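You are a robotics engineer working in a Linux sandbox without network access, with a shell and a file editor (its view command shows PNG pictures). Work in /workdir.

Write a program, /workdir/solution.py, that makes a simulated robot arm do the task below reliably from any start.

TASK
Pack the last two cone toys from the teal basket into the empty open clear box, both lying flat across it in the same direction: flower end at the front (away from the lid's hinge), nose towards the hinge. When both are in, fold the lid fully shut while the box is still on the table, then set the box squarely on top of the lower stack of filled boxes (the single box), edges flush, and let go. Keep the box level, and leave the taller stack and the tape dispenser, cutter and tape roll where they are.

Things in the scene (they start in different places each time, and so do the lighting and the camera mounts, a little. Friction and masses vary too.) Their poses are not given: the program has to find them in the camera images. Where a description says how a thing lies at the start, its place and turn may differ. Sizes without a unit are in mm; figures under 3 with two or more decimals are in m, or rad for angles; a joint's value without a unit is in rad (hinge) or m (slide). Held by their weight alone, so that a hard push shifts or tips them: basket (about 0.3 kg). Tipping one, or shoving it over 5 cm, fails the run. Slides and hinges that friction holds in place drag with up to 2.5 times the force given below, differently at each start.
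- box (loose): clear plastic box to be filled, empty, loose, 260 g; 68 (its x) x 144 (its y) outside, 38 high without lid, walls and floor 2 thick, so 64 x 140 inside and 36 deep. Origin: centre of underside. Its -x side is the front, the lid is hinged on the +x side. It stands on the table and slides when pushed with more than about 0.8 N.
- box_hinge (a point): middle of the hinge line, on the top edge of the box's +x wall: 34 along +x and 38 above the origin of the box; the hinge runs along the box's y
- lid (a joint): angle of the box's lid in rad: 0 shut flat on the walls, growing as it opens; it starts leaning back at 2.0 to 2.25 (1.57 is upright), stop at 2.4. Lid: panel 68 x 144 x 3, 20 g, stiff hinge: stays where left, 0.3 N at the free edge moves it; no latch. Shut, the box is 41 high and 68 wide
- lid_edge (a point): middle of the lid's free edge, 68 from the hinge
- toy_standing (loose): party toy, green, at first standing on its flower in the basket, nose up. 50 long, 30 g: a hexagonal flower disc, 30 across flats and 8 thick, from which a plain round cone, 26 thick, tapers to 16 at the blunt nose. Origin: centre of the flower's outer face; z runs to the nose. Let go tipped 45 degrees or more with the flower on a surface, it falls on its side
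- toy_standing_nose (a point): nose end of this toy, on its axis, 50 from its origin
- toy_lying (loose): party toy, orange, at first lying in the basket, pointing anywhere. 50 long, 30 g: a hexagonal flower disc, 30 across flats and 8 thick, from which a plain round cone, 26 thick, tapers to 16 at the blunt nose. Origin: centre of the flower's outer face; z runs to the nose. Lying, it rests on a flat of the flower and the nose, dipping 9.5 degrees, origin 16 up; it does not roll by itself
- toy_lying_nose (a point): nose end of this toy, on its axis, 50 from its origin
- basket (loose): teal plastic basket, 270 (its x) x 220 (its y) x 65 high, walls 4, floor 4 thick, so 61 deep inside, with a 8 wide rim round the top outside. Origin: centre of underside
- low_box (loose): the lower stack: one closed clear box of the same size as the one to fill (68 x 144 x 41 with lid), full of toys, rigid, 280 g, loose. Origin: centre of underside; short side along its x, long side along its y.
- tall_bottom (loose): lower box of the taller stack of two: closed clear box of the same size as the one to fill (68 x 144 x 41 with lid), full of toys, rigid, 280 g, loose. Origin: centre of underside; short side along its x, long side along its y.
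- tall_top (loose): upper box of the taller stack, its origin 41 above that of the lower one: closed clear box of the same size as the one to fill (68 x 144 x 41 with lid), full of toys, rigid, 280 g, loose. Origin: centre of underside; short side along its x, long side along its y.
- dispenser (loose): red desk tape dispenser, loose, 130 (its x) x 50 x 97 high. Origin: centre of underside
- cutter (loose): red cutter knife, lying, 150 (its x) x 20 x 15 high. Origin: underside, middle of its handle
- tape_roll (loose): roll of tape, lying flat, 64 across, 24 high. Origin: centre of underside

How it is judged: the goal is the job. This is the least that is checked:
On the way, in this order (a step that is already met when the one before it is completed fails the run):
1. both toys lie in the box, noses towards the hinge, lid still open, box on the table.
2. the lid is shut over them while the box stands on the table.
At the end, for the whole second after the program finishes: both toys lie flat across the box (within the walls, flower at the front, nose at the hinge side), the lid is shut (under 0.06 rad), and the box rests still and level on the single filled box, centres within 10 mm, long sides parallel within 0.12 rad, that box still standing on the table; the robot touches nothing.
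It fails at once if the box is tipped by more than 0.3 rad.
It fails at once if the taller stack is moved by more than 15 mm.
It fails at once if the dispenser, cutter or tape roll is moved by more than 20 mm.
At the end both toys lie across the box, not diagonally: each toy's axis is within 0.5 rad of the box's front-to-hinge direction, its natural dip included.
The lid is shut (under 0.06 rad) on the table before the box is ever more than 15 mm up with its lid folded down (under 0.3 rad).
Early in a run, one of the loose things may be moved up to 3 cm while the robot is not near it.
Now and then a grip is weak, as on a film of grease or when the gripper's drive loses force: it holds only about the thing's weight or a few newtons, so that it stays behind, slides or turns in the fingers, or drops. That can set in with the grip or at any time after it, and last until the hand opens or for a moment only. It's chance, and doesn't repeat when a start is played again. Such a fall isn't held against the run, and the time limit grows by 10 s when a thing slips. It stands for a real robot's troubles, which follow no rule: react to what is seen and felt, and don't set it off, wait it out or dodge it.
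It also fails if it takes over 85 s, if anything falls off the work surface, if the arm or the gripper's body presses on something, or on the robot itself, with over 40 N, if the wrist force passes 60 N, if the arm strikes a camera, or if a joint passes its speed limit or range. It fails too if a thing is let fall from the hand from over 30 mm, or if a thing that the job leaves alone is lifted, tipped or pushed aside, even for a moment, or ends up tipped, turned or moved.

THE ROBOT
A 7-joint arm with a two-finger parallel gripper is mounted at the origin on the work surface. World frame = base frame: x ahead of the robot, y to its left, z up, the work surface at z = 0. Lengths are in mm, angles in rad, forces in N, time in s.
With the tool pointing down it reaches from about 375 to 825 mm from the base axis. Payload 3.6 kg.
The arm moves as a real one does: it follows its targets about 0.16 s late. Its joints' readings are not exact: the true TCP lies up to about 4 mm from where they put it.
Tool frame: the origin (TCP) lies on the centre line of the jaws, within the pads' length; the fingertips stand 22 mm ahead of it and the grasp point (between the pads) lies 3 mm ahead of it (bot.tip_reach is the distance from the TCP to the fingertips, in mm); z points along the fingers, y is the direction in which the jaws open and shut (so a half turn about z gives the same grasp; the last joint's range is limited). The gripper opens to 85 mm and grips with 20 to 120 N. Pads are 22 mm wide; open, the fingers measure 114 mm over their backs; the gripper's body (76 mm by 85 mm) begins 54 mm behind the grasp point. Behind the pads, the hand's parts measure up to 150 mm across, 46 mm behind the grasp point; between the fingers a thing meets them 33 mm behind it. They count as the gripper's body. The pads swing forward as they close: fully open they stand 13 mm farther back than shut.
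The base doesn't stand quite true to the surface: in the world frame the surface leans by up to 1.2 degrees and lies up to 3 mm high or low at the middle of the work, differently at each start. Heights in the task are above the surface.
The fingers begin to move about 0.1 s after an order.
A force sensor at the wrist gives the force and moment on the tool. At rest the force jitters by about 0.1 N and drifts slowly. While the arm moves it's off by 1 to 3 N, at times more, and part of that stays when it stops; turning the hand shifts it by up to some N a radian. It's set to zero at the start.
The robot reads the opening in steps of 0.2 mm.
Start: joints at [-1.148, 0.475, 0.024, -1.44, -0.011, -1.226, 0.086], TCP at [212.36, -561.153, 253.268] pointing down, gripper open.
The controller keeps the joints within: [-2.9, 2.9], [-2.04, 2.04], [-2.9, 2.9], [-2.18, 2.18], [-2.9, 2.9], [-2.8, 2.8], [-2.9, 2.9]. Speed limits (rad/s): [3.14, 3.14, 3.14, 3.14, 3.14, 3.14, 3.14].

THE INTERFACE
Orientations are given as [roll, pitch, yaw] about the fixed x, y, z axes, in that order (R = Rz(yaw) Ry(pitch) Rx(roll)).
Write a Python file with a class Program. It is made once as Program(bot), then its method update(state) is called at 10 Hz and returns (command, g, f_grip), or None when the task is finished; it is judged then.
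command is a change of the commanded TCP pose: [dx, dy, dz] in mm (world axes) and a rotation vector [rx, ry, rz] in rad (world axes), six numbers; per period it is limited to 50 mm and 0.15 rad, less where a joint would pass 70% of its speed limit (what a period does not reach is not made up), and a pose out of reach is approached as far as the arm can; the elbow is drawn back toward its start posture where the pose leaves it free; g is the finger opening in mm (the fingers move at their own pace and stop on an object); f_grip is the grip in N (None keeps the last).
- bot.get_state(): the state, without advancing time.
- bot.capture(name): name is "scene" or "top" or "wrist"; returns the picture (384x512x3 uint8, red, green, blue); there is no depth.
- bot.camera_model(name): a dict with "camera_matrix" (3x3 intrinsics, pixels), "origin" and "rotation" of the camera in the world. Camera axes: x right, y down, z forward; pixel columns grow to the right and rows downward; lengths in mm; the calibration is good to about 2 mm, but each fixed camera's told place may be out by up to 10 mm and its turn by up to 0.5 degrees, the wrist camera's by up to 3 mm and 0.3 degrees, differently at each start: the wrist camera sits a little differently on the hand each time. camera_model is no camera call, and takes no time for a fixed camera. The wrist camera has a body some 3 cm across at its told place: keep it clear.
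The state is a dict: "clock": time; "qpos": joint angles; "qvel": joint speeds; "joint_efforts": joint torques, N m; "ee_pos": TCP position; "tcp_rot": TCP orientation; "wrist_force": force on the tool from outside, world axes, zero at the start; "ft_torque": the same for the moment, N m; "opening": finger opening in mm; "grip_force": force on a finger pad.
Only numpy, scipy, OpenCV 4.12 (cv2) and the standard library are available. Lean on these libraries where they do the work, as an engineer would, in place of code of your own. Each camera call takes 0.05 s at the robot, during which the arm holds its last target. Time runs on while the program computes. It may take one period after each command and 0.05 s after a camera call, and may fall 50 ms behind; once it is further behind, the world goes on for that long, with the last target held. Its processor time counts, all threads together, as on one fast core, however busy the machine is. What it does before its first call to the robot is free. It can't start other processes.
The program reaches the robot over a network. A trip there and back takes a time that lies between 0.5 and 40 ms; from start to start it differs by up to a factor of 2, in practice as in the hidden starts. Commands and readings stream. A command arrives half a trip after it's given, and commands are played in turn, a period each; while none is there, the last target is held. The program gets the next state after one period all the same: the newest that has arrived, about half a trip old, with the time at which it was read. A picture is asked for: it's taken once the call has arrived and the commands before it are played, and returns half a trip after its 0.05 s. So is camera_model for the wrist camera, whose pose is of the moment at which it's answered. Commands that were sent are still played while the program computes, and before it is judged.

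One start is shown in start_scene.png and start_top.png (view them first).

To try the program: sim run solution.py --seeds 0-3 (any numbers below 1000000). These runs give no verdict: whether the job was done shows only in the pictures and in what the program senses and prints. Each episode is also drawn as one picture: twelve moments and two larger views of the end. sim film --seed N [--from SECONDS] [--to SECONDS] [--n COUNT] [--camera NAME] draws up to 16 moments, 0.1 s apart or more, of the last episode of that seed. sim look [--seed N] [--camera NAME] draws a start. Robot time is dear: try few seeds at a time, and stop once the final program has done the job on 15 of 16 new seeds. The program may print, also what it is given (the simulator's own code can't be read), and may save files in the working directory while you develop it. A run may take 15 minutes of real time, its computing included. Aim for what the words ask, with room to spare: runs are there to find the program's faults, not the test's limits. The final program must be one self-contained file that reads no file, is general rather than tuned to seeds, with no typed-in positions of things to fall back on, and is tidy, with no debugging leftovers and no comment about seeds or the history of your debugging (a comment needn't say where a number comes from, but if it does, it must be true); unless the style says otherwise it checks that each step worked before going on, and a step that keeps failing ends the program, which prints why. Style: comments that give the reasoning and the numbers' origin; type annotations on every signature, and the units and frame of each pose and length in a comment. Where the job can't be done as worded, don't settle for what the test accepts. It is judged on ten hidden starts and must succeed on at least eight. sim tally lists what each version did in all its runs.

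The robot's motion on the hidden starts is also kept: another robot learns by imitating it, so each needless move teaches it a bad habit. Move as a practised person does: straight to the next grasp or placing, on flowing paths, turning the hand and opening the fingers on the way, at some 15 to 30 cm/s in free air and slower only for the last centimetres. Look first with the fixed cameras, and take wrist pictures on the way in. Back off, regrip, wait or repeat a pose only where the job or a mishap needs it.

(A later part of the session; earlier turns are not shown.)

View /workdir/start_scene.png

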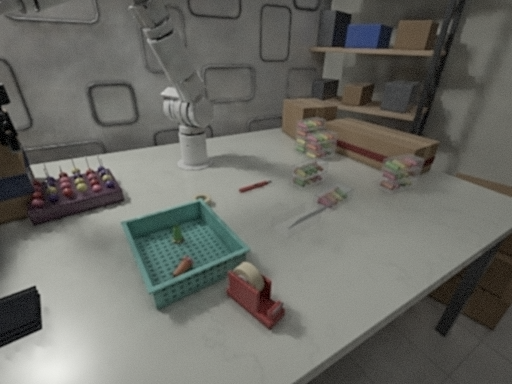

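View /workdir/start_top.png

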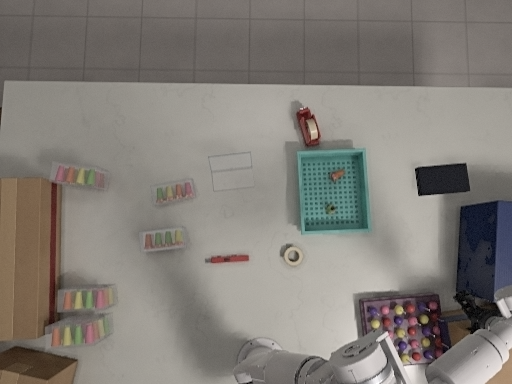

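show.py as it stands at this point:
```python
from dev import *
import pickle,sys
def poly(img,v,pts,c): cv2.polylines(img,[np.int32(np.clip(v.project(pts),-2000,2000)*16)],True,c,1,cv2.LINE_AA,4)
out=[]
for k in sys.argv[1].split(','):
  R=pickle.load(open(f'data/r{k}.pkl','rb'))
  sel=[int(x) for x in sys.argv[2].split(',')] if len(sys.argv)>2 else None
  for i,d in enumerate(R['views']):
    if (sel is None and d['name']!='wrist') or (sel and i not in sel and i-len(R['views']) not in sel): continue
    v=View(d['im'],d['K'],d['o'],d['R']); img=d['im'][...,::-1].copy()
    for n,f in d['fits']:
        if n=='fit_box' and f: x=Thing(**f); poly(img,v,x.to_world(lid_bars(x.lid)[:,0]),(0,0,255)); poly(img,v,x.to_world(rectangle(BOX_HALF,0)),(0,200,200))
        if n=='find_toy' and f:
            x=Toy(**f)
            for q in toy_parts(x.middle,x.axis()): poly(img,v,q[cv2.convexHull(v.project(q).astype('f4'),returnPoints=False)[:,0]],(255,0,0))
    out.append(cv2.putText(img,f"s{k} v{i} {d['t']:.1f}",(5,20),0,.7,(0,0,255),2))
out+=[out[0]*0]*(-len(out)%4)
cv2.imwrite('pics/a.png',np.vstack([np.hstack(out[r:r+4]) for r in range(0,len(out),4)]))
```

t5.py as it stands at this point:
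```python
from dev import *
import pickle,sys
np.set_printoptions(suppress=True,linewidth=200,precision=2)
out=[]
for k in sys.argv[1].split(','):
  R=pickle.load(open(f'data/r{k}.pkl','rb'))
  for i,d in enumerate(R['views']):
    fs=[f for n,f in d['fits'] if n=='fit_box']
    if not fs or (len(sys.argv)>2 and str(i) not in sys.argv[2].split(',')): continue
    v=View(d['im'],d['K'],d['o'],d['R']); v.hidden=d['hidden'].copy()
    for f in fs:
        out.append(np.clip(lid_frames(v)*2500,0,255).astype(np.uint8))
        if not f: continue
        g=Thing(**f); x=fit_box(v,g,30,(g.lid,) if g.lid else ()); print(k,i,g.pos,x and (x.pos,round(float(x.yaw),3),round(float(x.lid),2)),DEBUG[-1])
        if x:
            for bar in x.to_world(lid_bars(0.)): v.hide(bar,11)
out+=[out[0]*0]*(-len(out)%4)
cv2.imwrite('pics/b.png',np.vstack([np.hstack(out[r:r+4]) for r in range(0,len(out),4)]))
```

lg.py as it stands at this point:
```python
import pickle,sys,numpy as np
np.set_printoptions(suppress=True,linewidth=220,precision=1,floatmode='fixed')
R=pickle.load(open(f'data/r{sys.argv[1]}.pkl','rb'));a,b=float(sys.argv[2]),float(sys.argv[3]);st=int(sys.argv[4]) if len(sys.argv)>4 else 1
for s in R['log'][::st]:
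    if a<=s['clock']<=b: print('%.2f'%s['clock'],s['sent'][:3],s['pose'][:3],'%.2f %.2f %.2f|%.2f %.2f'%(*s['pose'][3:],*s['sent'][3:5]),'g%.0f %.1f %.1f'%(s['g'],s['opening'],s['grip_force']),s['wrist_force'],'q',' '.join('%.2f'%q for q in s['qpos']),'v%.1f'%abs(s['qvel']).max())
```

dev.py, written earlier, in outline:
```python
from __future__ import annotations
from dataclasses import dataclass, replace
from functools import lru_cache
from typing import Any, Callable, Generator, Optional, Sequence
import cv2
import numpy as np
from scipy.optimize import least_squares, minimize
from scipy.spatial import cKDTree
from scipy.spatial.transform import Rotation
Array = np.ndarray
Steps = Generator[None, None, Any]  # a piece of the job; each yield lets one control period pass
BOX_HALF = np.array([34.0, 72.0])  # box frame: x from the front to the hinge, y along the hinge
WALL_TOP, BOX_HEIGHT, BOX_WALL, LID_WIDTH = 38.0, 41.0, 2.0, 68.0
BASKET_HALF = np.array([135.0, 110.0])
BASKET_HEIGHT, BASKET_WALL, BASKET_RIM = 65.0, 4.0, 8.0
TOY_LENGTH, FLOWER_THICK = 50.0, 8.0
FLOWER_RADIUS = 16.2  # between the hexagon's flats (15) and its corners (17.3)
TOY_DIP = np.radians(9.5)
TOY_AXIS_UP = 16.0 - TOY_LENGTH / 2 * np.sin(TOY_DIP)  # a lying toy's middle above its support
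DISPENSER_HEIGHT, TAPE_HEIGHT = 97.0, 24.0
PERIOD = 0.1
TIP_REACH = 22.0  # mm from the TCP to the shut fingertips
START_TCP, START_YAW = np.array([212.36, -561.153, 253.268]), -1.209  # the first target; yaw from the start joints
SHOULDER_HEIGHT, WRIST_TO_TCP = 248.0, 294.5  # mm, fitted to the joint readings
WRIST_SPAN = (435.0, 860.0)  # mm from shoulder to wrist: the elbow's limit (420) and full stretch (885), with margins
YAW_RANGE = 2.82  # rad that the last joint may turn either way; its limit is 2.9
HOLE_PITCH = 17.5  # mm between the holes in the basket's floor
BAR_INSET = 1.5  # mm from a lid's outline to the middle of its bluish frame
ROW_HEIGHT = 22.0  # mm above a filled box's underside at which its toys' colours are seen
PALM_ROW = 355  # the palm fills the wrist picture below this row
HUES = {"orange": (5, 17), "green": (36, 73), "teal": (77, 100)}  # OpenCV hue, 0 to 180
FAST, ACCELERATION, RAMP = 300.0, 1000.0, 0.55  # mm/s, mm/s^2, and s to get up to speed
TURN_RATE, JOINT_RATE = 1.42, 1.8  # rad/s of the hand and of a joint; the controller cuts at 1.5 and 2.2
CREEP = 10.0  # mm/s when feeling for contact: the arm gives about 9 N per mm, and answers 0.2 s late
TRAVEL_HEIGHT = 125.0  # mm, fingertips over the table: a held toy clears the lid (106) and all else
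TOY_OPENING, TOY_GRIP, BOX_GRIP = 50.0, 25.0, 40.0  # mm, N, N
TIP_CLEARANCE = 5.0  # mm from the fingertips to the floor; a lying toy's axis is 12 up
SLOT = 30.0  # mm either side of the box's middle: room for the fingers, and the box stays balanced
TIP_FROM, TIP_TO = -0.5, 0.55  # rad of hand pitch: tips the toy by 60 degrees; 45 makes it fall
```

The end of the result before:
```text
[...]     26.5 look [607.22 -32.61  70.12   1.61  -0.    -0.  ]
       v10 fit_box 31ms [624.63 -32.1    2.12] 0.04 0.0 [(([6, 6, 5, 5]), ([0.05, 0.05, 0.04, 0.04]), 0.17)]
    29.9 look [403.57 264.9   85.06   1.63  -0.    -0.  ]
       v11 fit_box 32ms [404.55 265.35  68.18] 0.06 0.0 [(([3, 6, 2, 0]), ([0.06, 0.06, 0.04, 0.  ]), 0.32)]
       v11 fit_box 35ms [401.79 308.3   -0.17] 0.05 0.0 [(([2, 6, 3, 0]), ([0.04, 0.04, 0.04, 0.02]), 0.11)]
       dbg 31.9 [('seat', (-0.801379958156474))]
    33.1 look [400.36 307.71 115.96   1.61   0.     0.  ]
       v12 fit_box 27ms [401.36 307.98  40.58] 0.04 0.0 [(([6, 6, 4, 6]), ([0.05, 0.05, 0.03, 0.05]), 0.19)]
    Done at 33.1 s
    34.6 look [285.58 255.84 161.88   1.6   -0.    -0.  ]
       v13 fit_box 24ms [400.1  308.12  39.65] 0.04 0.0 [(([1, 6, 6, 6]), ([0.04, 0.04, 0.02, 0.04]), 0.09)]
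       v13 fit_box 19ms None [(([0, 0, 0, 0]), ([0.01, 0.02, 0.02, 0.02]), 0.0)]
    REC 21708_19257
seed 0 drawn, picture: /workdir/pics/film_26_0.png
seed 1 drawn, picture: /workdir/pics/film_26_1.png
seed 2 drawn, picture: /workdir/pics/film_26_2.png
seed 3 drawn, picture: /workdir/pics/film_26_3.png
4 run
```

```bash
cd /workdir; python3 show.py 1; cp pics/a.png pics/c.png; python3 t5.py 1,2,3 11,12,13,14 >/dev/null;  python3 show.py 2,3,0 5,6,7,11,12,13,14
```

View /workdir/pics/c.png

View /workdir/pics/a.png

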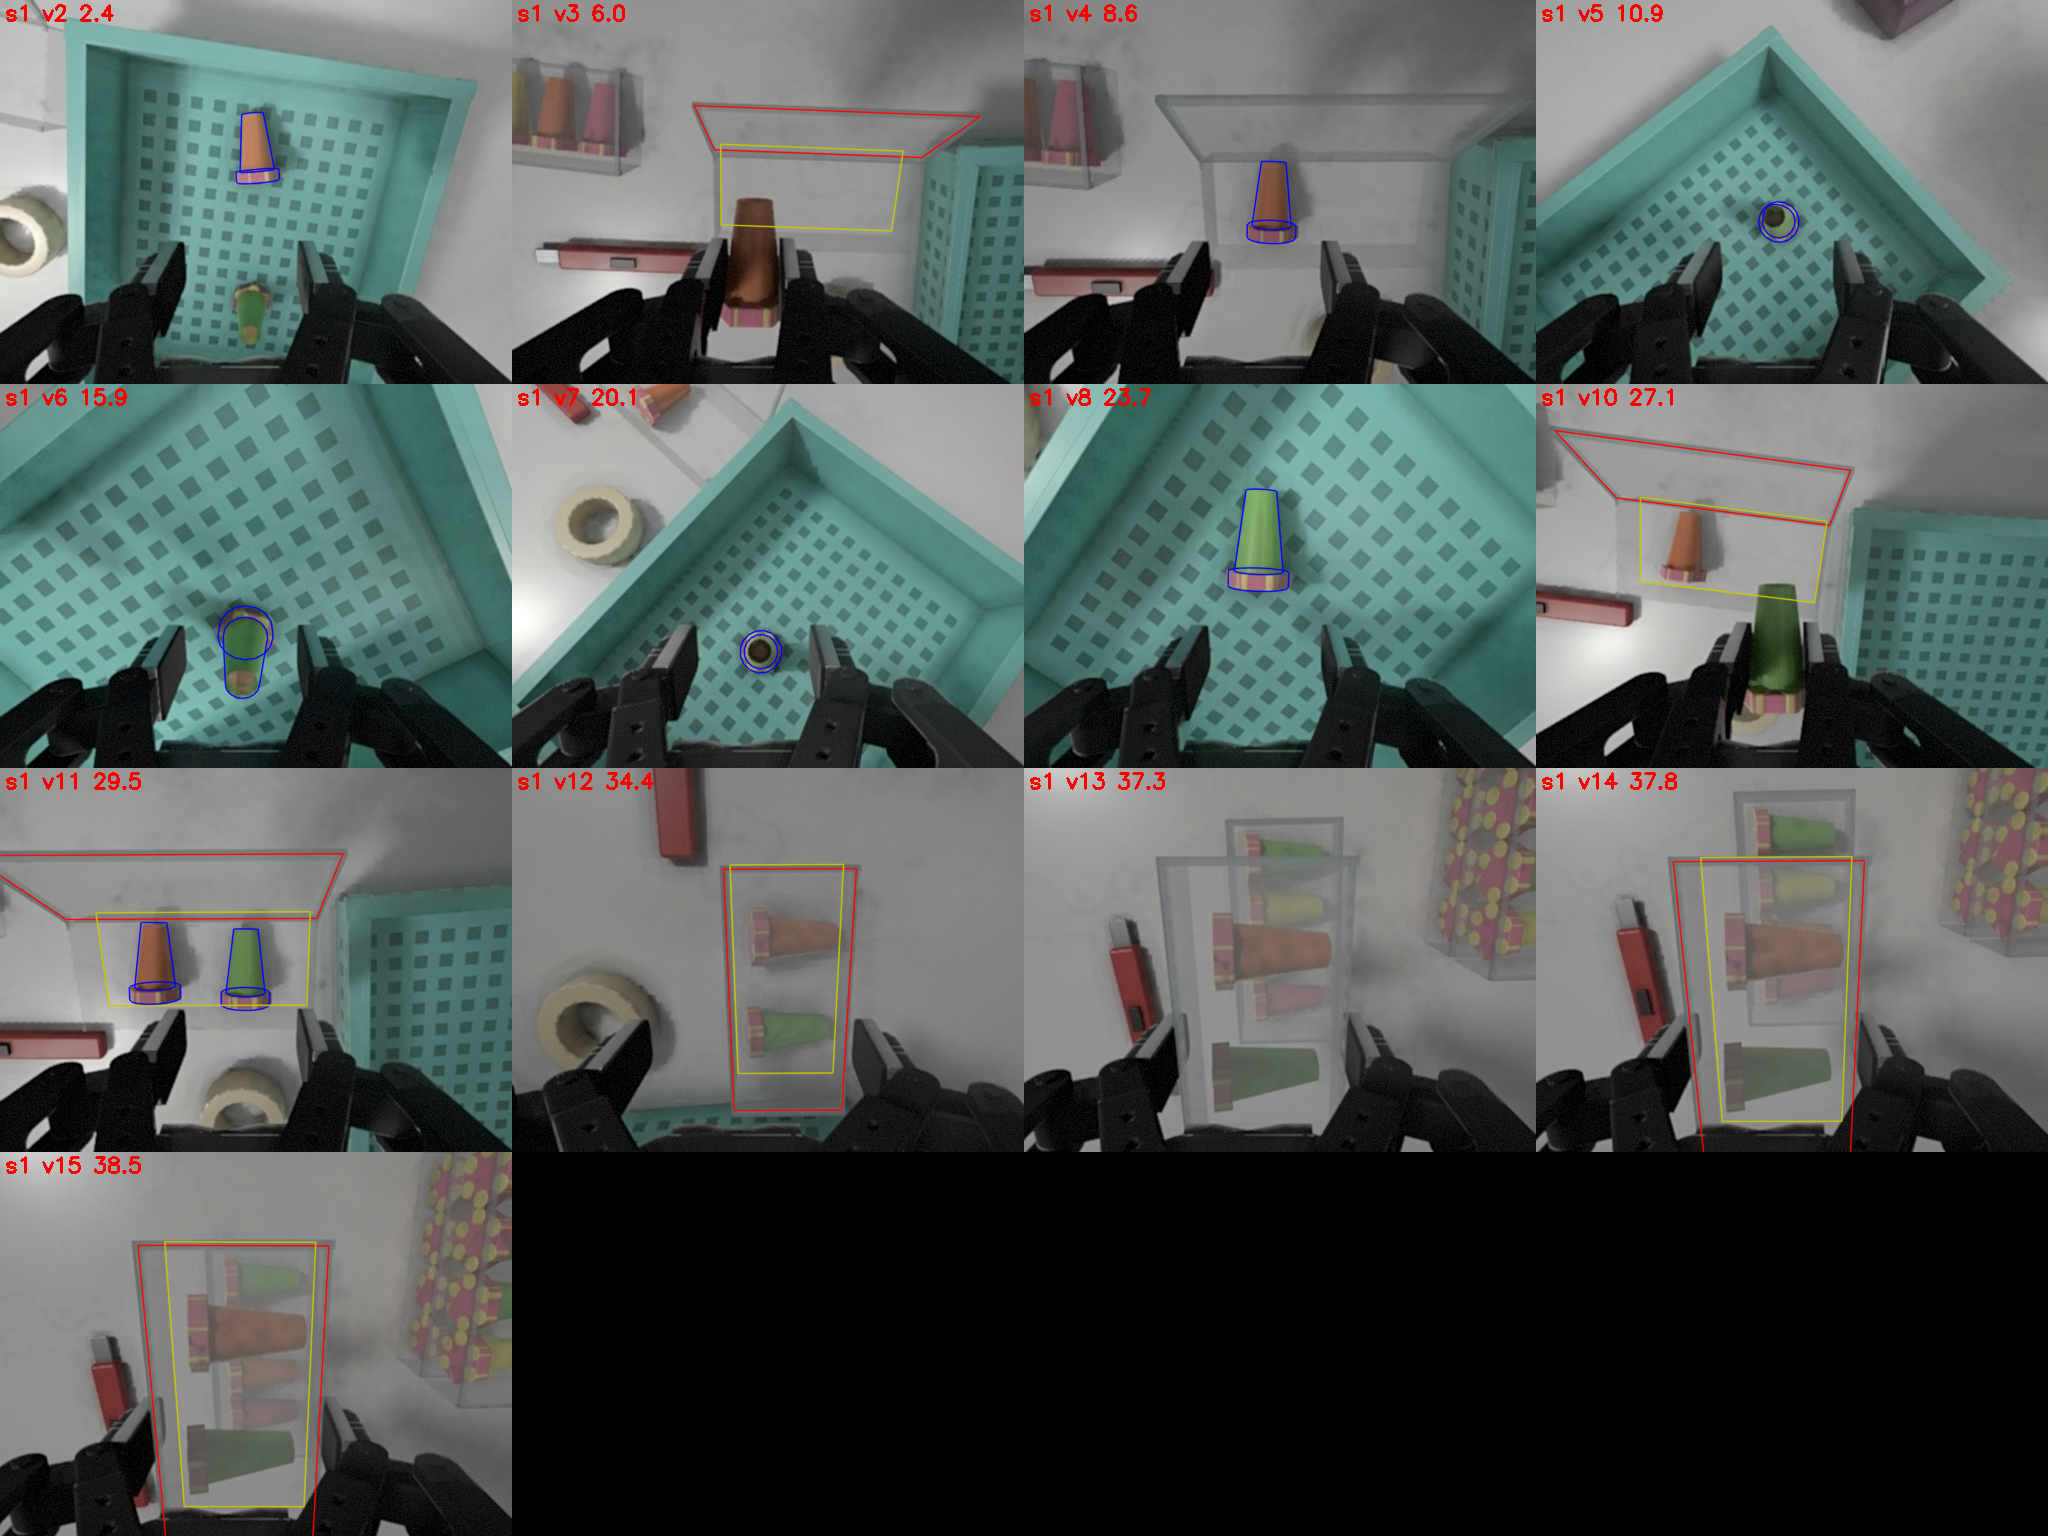

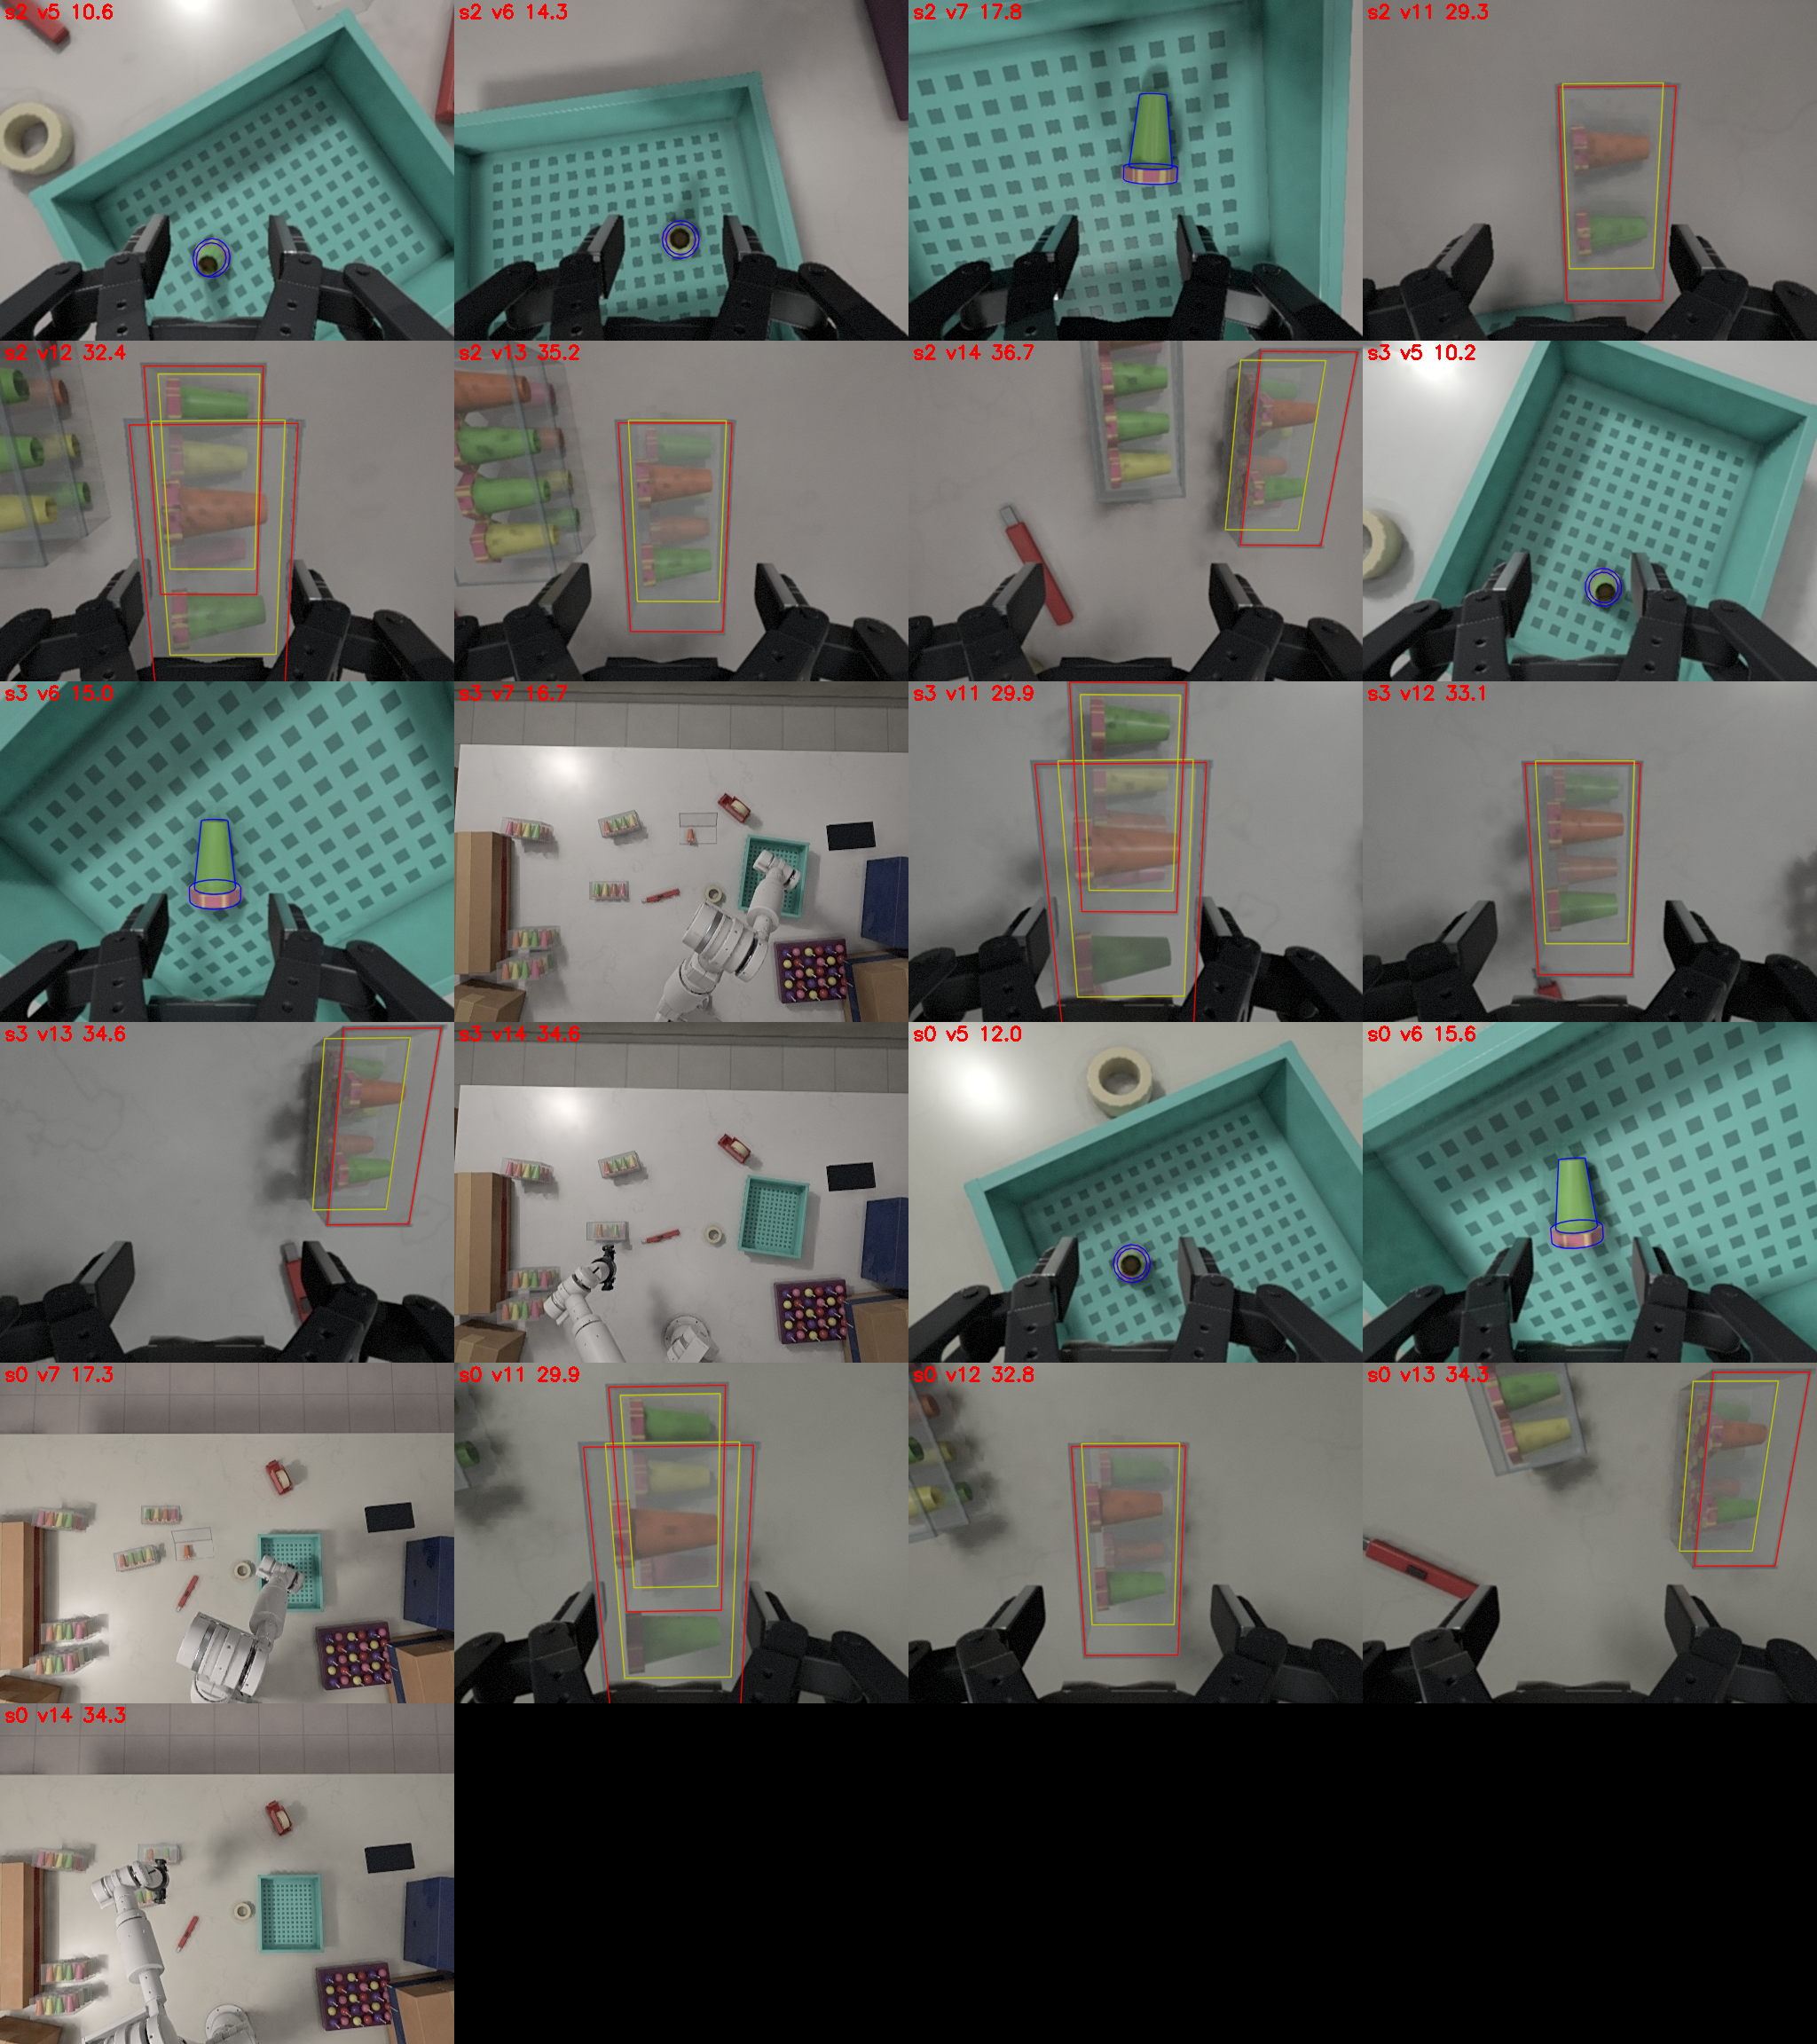

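```bash
cd /workdir; python3 lg.py 1 12 16 | cut -c1-170; sim film --seed 1 --from 13.0 --to 16.0 --n 16 --camera wrist; sim film --seed 2 --from 15.6 --to 18 --n 16 --camera wrist
```

```text
12.04 [ 381.0 -234.4   26.8] [ 382.9 -233.6   30.1] -1.93 -0.50 0.00|-1.93 -0.50 g50 50.0 0.0 [ 0.6  0.2 -0.2] q 0.36 0.83 -0.66 -2.03 -0.04 -0.52 1.81 v0.1
12.14 [ 381.0 -234.4   26.8] [ 381.9 -234.5   28.1] -1.93 -0.50 0.00|-1.93 -0.50 g0 50.0 0.0 [ 0.2  0.5 -0.2] q 0.36 0.83 -0.66 -2.03 -0.04 -0.51 1.82 v0.0
12.24 [ 381.0 -234.4   26.8] [ 381.3 -235.0   27.4] -1.93 -0.50 0.00|-1.93 -0.50 g0 50.0 0.0 [0.1 0.6 0.3] q 0.36 0.83 -0.66 -2.03 -0.04 -0.51 1.82 v0.0
12.34 [ 381.0 -234.4   26.8] [ 381.1 -234.9   27.1] -1.94 -0.50 0.00|-1.93 -0.50 g0 39.2 0.0 [0.2 0.2 0.1] q 0.36 0.83 -0.66 -2.03 -0.04 -0.51 1.82 v0.0
12.44 [ 381.0 -234.4   26.8] [ 381.1 -234.7   26.9] -1.94 -0.50 0.00|-1.93 -0.50 g0 24.2 0.4 [0.1 0.3 0.6] q 0.36 0.83 -0.66 -2.03 -0.04 -0.51 1.82 v0.0
12.54 [ 381.0 -234.4   26.8] [ 381.1 -234.7   27.0] -1.93 -0.50 0.00|-1.93 -0.50 g0 21.3 24.3 [-0.0 -0.1  4.3] q 0.36 0.83 -0.66 -2.03 -0.04 -0.51 1.82 v0.0
12.64 [ 381.0 -234.4   27.6] [ 381.2 -234.7   27.0] -1.94 -0.50 0.00|-1.93 -0.50 g0 21.3 24.4 [-0.0  0.2  5.0] q 0.36 0.83 -0.66 -2.03 -0.04 -0.51 1.82 v0.0
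12.74 [ 381.0 -234.3   32.7] [ 381.2 -234.7   27.0] -1.94 -0.50 0.00|-1.93 -0.50 g0 21.3 24.4 [-0.0  0.2  5.2] q 0.36 0.83 -0.66 -2.03 -0.04 -0.51 1.82 v0.0
12.84 [ 381.5 -234.0   37.7] [ 381.1 -234.7   27.0] -1.94 -0.50 0.00|-1.93 -0.48 g0 21.3 24.4 [0.2 0.4 4.9] q 0.36 0.83 -0.66 -2.03 -0.04 -0.51 1.82 v0.0
12.94 [ 382.8 -233.1   38.2] [ 380.0 -234.1   28.2] -1.93 -0.50 -0.00|-1.93 -0.42 g0 21.3 24.2 [ 0.5  0.8 -0.7] q 0.36 0.83 -0.66 -2.03 -0.04 -0.52 1.82 v0.1
13.04 [ 384.9 -231.7   37.5] [ 380.7 -232.0   32.3] -1.93 -0.49 -0.01|-1.93 -0.34 g0 21.3 24.2 [ 0.7  2.0 -0.2] q 0.35 0.81 -0.65 -2.03 -0.04 -0.53 1.80 v0.3
13.14 [ 387.7 -229.9   36.7] [ 381.0 -231.7   34.9] -1.93 -0.45 -0.01|-1.93 -0.22 g0 21.3 24.2 [0.1 1.1 0.2] q 0.32 0.78 -0.63 -2.03 -0.03 -0.53 1.77 v0.5
13.24 [ 390.6 -227.9   35.7] [ 381.6 -230.3   34.4] -1.93 -0.38 -0.01|-1.93 -0.10 g0 21.3 24.2 [ 1.3  1.0 -0.3] q 0.25 0.73 -0.58 -2.03 -0.01 -0.54 1.72 v0.9
13.34 [ 393.6 -225.9   34.8] [ 382.5 -228.4   32.7] -1.93 -0.29 -0.01|-1.93 0.03 g0 21.3 24.2 [ 0.7  0.2 -0.4] q 0.14 0.67 -0.50 -2.03 0.03 -0.55 1.63 v1.3
13.44 [ 396.6 -224.0   33.9] [ 384.3 -226.5   31.1] -1.93 -0.18 -0.02|-1.93 0.15 g0 21.3 24.4 [-0.5  0.0  0.5] q -0.01 0.61 -0.40 -2.02 0.09 -0.57 1.52 v1.6
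13.54 [ 399.5 -222.0   32.9] [ 385.8 -225.1   30.8] -1.94 -0.06 -0.02|-1.93 0.27 g0 21.3 24.5 [-0.8 -0.6  7.5] q -0.17 0.57 -0.28 -2.01 0.16 -0.61 1.39 v1.7
13.64 [ 402.2 -220.2   32.1] [ 387.5 -225.1   30.6] -1.95 0.06 -0.02|-1.94 0.39 g0 21.3 25.0 [-0.5  1.1 11.8] q -0.34 0.54 -0.18 -1.99 0.25 -0.66 1.26 v1.6
13.74 [ 404.3 -218.7   31.4] [ 390.5 -224.2   30.6] -1.95 0.18 -0.02|-1.94 0.47 g0 21.3 24.4 [-0.3 -0.7  5.7] q -0.49 0.54 -0.08 -1.97 0.34 -0.72 1.12 v1.4
13.84 [ 405.6 -217.9   31.0] [ 394.1 -224.0   31.5] -1.95 0.30 -0.01|-1.94 0.53 g0 21.3 24.8 [-1.2 -1.1  7.5] q -0.62 0.55 -0.00 -1.94 0.41 -0.78 1.01 v1.1
13.94 [ 406.1 -217.6   30.9] [ 395.8 -224.1   31.8] -1.95 0.40 -0.01|-1.94 0.55 g0 21.3 25.0 [-0.7 -1.0  9.9] q -0.72 0.58 0.05 -1.91 0.47 -0.84 0.92 v0.8
14.04 [ 406.2 -217.5   30.8] [ 397.7 -223.4   32.0] -1.95 0.47 -0.01|-1.94 0.55 g0 21.3 25.2 [-0.9 -2.1 10.7] q -0.79 0.60 0.09 -1.90 0.51 -0.89 0.86 v0.5
14.14 [ 406.2 -217.5   30.8] [ 399.2 -222.7   32.2] -1.95 0.51 -0.01|-1.94 0.55 g0 21.3 25.1 [-1.1 -1.7  9.9] q -0.82 0.61 0.11 -1.88 0.53 -0.92 0.83 v0.2
14.24 [ 406.2 -217.5   30.8] [ 400.0 -222.3   32.3] -1.95 0.53 -0.01|-1.94 0.55 g0 21.3 25.0 [-0.9 -1.2  9.0] q -0.84 0.62 0.12 -1.88 0.54 -0.93 0.82 v0.1
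14.34 [ 406.2 -217.5   30.8] [ 400.5 -221.9   32.3] -1.95 0.54 -0.01|-1.94 0.55 g0 21.3 24.9 [-1.6 -1.3  8.3] q -0.85 0.62 0.12 -1.88 0.54 -0.93 0.81 v0.0
14.44 [ 406.2 -217.5   30.8] [ 400.8 -221.8   32.4] -1.94 0.54 -0.00|-1.94 0.55 g0 21.3 24.9 [-1.7 -1.1  7.3] q -0.85 0.62 0.12 -1.88 0.54 -0.93 0.81 v0.0
14.54 [ 406.2 -217.5   30.8] [ 401.1 -221.7   32.4] -1.94 0.54 -0.00|-1.94 0.55 g0 21.3 24.8 [-1.5 -0.8  7.2] q -0.85 0.62 0.13 -1.88 0.54 -0.93 0.81 v0.0
14.64 [ 406.2 -217.5   30.8] [ 401.3 -221.6   32.4] -1.94 0.54 -0.00|-1.94 0.55 g0 21.3 24.8 [-1.5 -0.5  6.9] q -0.85 0.62 0.13 -1.88 0.54 -0.93 0.81 v0.0
14.74 [ 406.2 -217.5   30.8] [ 401.7 -221.5   32.4] -1.94 0.54 -0.00|-1.94 0.55 g0 21.3 24.8 [-1.6 -1.2  7.4] q -0.85 0.62 0.13 -1.88 0.54 -0.93 0.81 v0.0
14.84 [ 406.2 -217.5   30.8] [ 403.0 -219.5   32.2] -1.94 0.55 -0.00|-1.94 0.55 g0 21.3 25.2 [-0.6 -1.5 10.9] q -0.85 0.63 0.13 -1.88 0.55 -0.93 0.81 v0.0
14.94 [ 404.1 -217.7   33.1] [ 404.1 -217.7   32.1] -1.94 0.55 -0.00|-1.94 0.55 g50 21.3 25.6 [-2.7 -1.3 13.6] q -0.85 0.63 0.14 -1.88 0.55 -0.94 0.81 v0.0
15.04 [ 404.1 -217.7   33.1] [ 404.6 -217.0   32.0] -1.94 0.55 -0.00|-1.94 0.55 g50 21.3 25.4 [-1.6 -1.9 12.4] q -0.85 0.63 0.14 -1.88 0.55 -0.94 0.81 v0.0
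15.14 [ 404.1 -217.8   33.3] [ 405.9 -217.3   31.4] -1.93 0.55 -0.00|-1.94 0.55 g50 32.0 0.0 [-1.1 -0.2  0.4] q -0.85 0.63 0.14 -1.88 0.55 -0.93 0.81 v0.0
15.24 [ 404.0 -218.4   34.9] [ 406.7 -215.6   31.8] -1.93 0.55 -0.00|-1.94 0.52 g50 47.0 0.0 [ 0.2  0.3 -0.7] q -0.85 0.63 0.14 -1.88 0.55 -0.93 0.81 v0.0
15.34 [ 403.6 -220.0   38.8] [ 407.1 -214.9   31.8] -1.93 0.55 -0.00|-1.94 0.45 g50 50.0 0.0 [ 0.3 -0.2 -0.9] q -0.85 0.63 0.14 -1.88 0.55 -0.93 0.82 v0.1
15.44 [ 403.1 -222.3   44.7] [ 407.3 -216.6   30.9] -1.94 0.54 -0.01|-1.94 0.34 g50 50.0 0.0 [ 0.6 -1.0 -0.5] q -0.83 0.62 0.13 -1.88 0.54 -0.92 0.83 v0.3
15.54 [ 402.6 -225.0   51.3] [ 407.4 -217.5   33.0] -1.94 0.49 -0.01|-1.94 0.21 g50 50.0 0.0 [-0.2 -0.1 -1.0] q -0.79 0.60 0.12 -1.89 0.51 -0.90 0.87 v0.6
15.64 [ 402.1 -227.4   57.2] [ 406.6 -219.0   36.8] -1.94 0.40 -0.01|-1.94 0.11 g50 50.0 0.0 [-0.5 -0.3 -1.0] q -0.72 0.57 0.08 -1.90 0.46 -0.85 0.95 v0.9
15.74 [ 401.7 -228.9   61.0] [ 406.4 -220.0   42.3] -1.93 0.30 -0.01|-1.94 0.03 g50 50.0 0.0 [-0.7  0.3 -0.8] q -0.62 0.54 0.03 -1.92 0.38 -0.80 1.05 v1.2
15.84 [ 401.6 -229.6   62.7] [ 408.6 -217.7   48.3] -1.93 0.19 -0.01|-1.94 0.00 g50 50.0 0.0 [-0.4 -0.9 -0.3] q -0.50 0.51 -0.03 -1.94 0.30 -0.76 1.17 v1.2
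15.94 [ 401.6 -229.7   62.9] [ 409.8 -217.5   53.6] -1.92 0.10 -0.01|-1.94 0.00 g50 50.0 0.0 [ 0.7 -0.3  0.1] q -0.39 0.50 -0.09 -1.95 0.22 -0.72 1.28 v0.9
picture: /workdir/pics/part_1_1.png
picture: /workdir/pics/part_2_2.png
```

View /workdir/pics/part_1_1.png

View /workdir/pics/part_2_2.png

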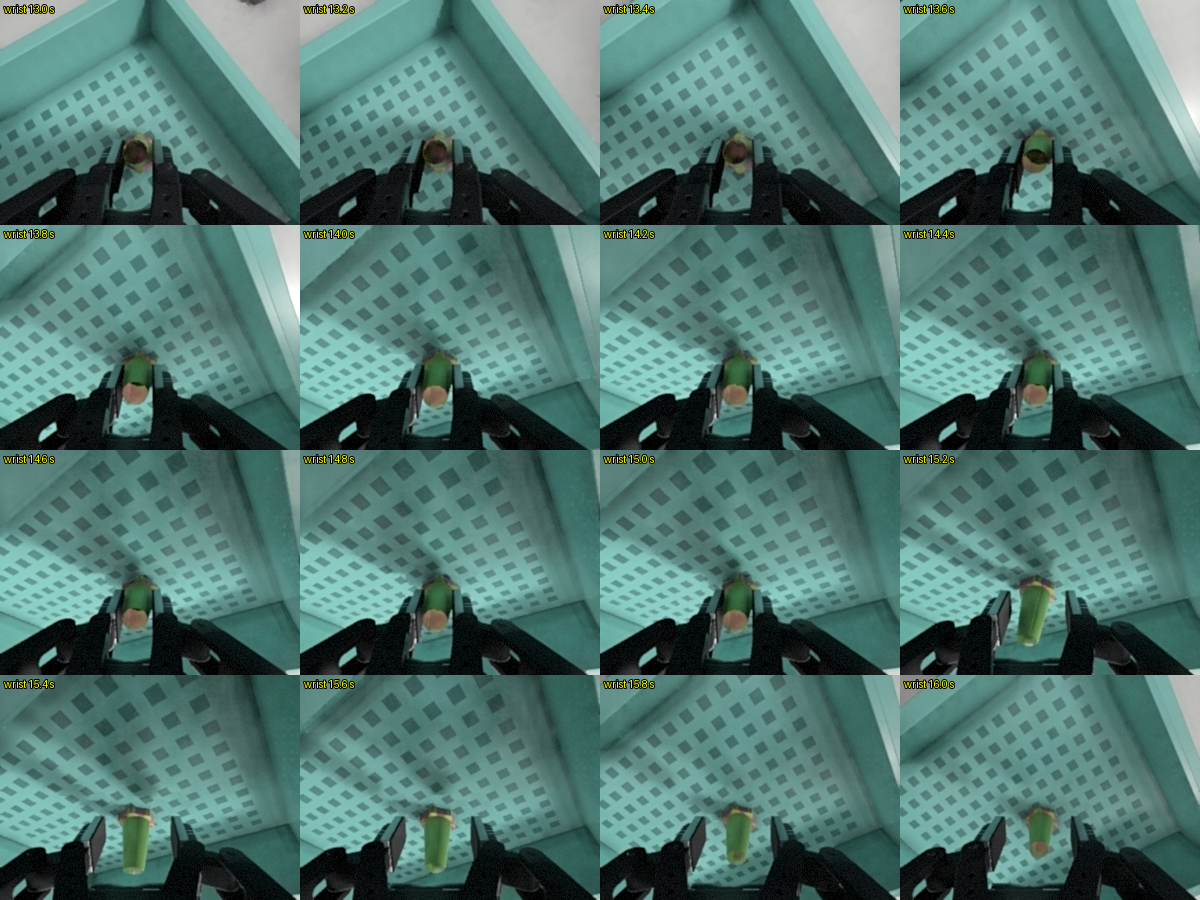

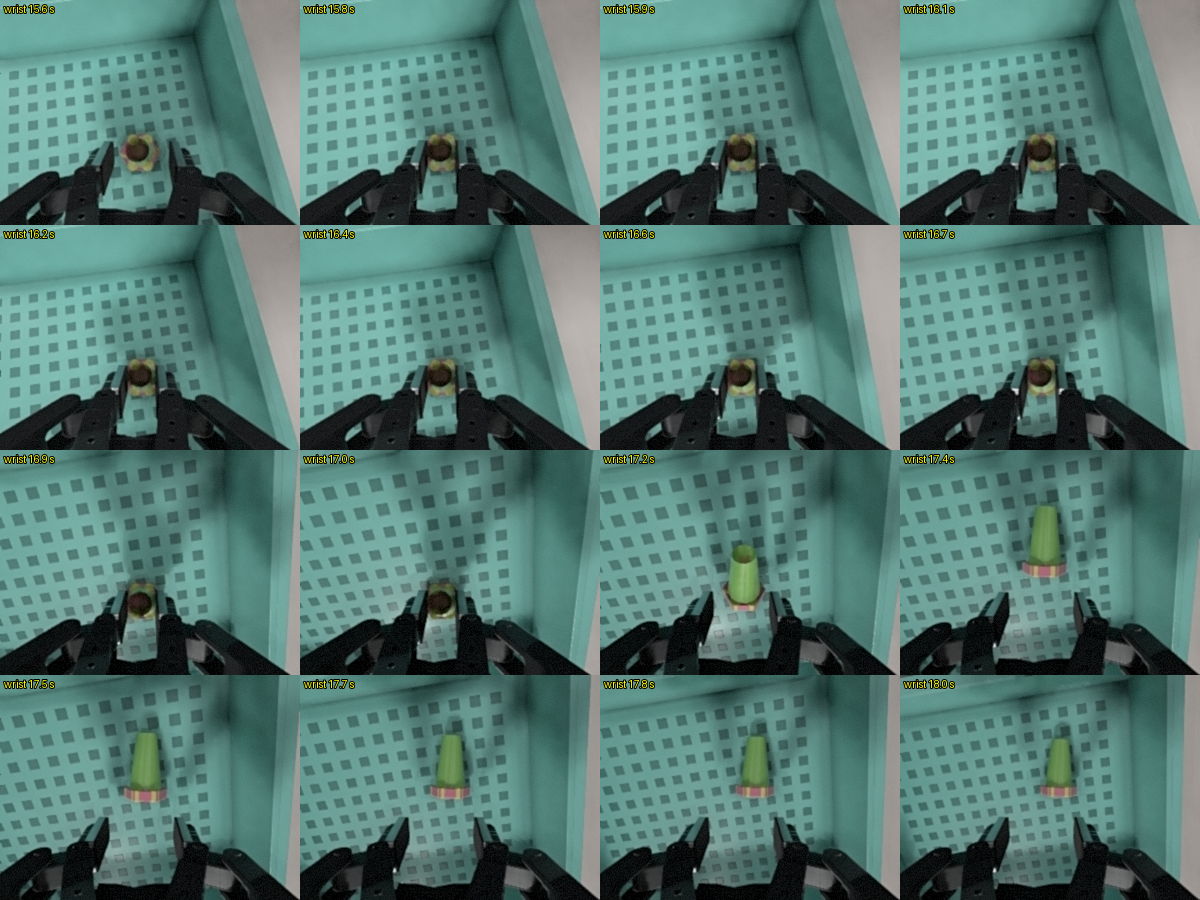

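```bash
cd /workdir; python3 - <<'E'
from dev import *
import pickle
out=[[],[],[]]
for k,i in((1,13),(1,14),(3,11),(2,12)):
    d=pickle.load(open(f'data/r{k}.pkl','rb'))['views'][i];v=View(d['im'],d['K'],d['o'],d['R']); v.hidden=d['hidden'].copy()
    out[0].append(lid_frames(v)*4000)
    r,g,b=cv2.split(np.log(cv2.GaussianBlur(v.image.astype(np.float32),(0,0),1.0)+4)); out[1].append((b-r-np.median(b-r))*1500+100)
    out[2].append(cv2.morphologyEx(-r,cv2.MORPH_TOPHAT,np.ones((17,17),np.uint8))*1000)
cv2.imwrite('pics/b.png',np.clip(np.vstack([np.hstack(o) for o in out]),0,255).astype(np.uint8))
E
```

View /workdir/pics/b.png

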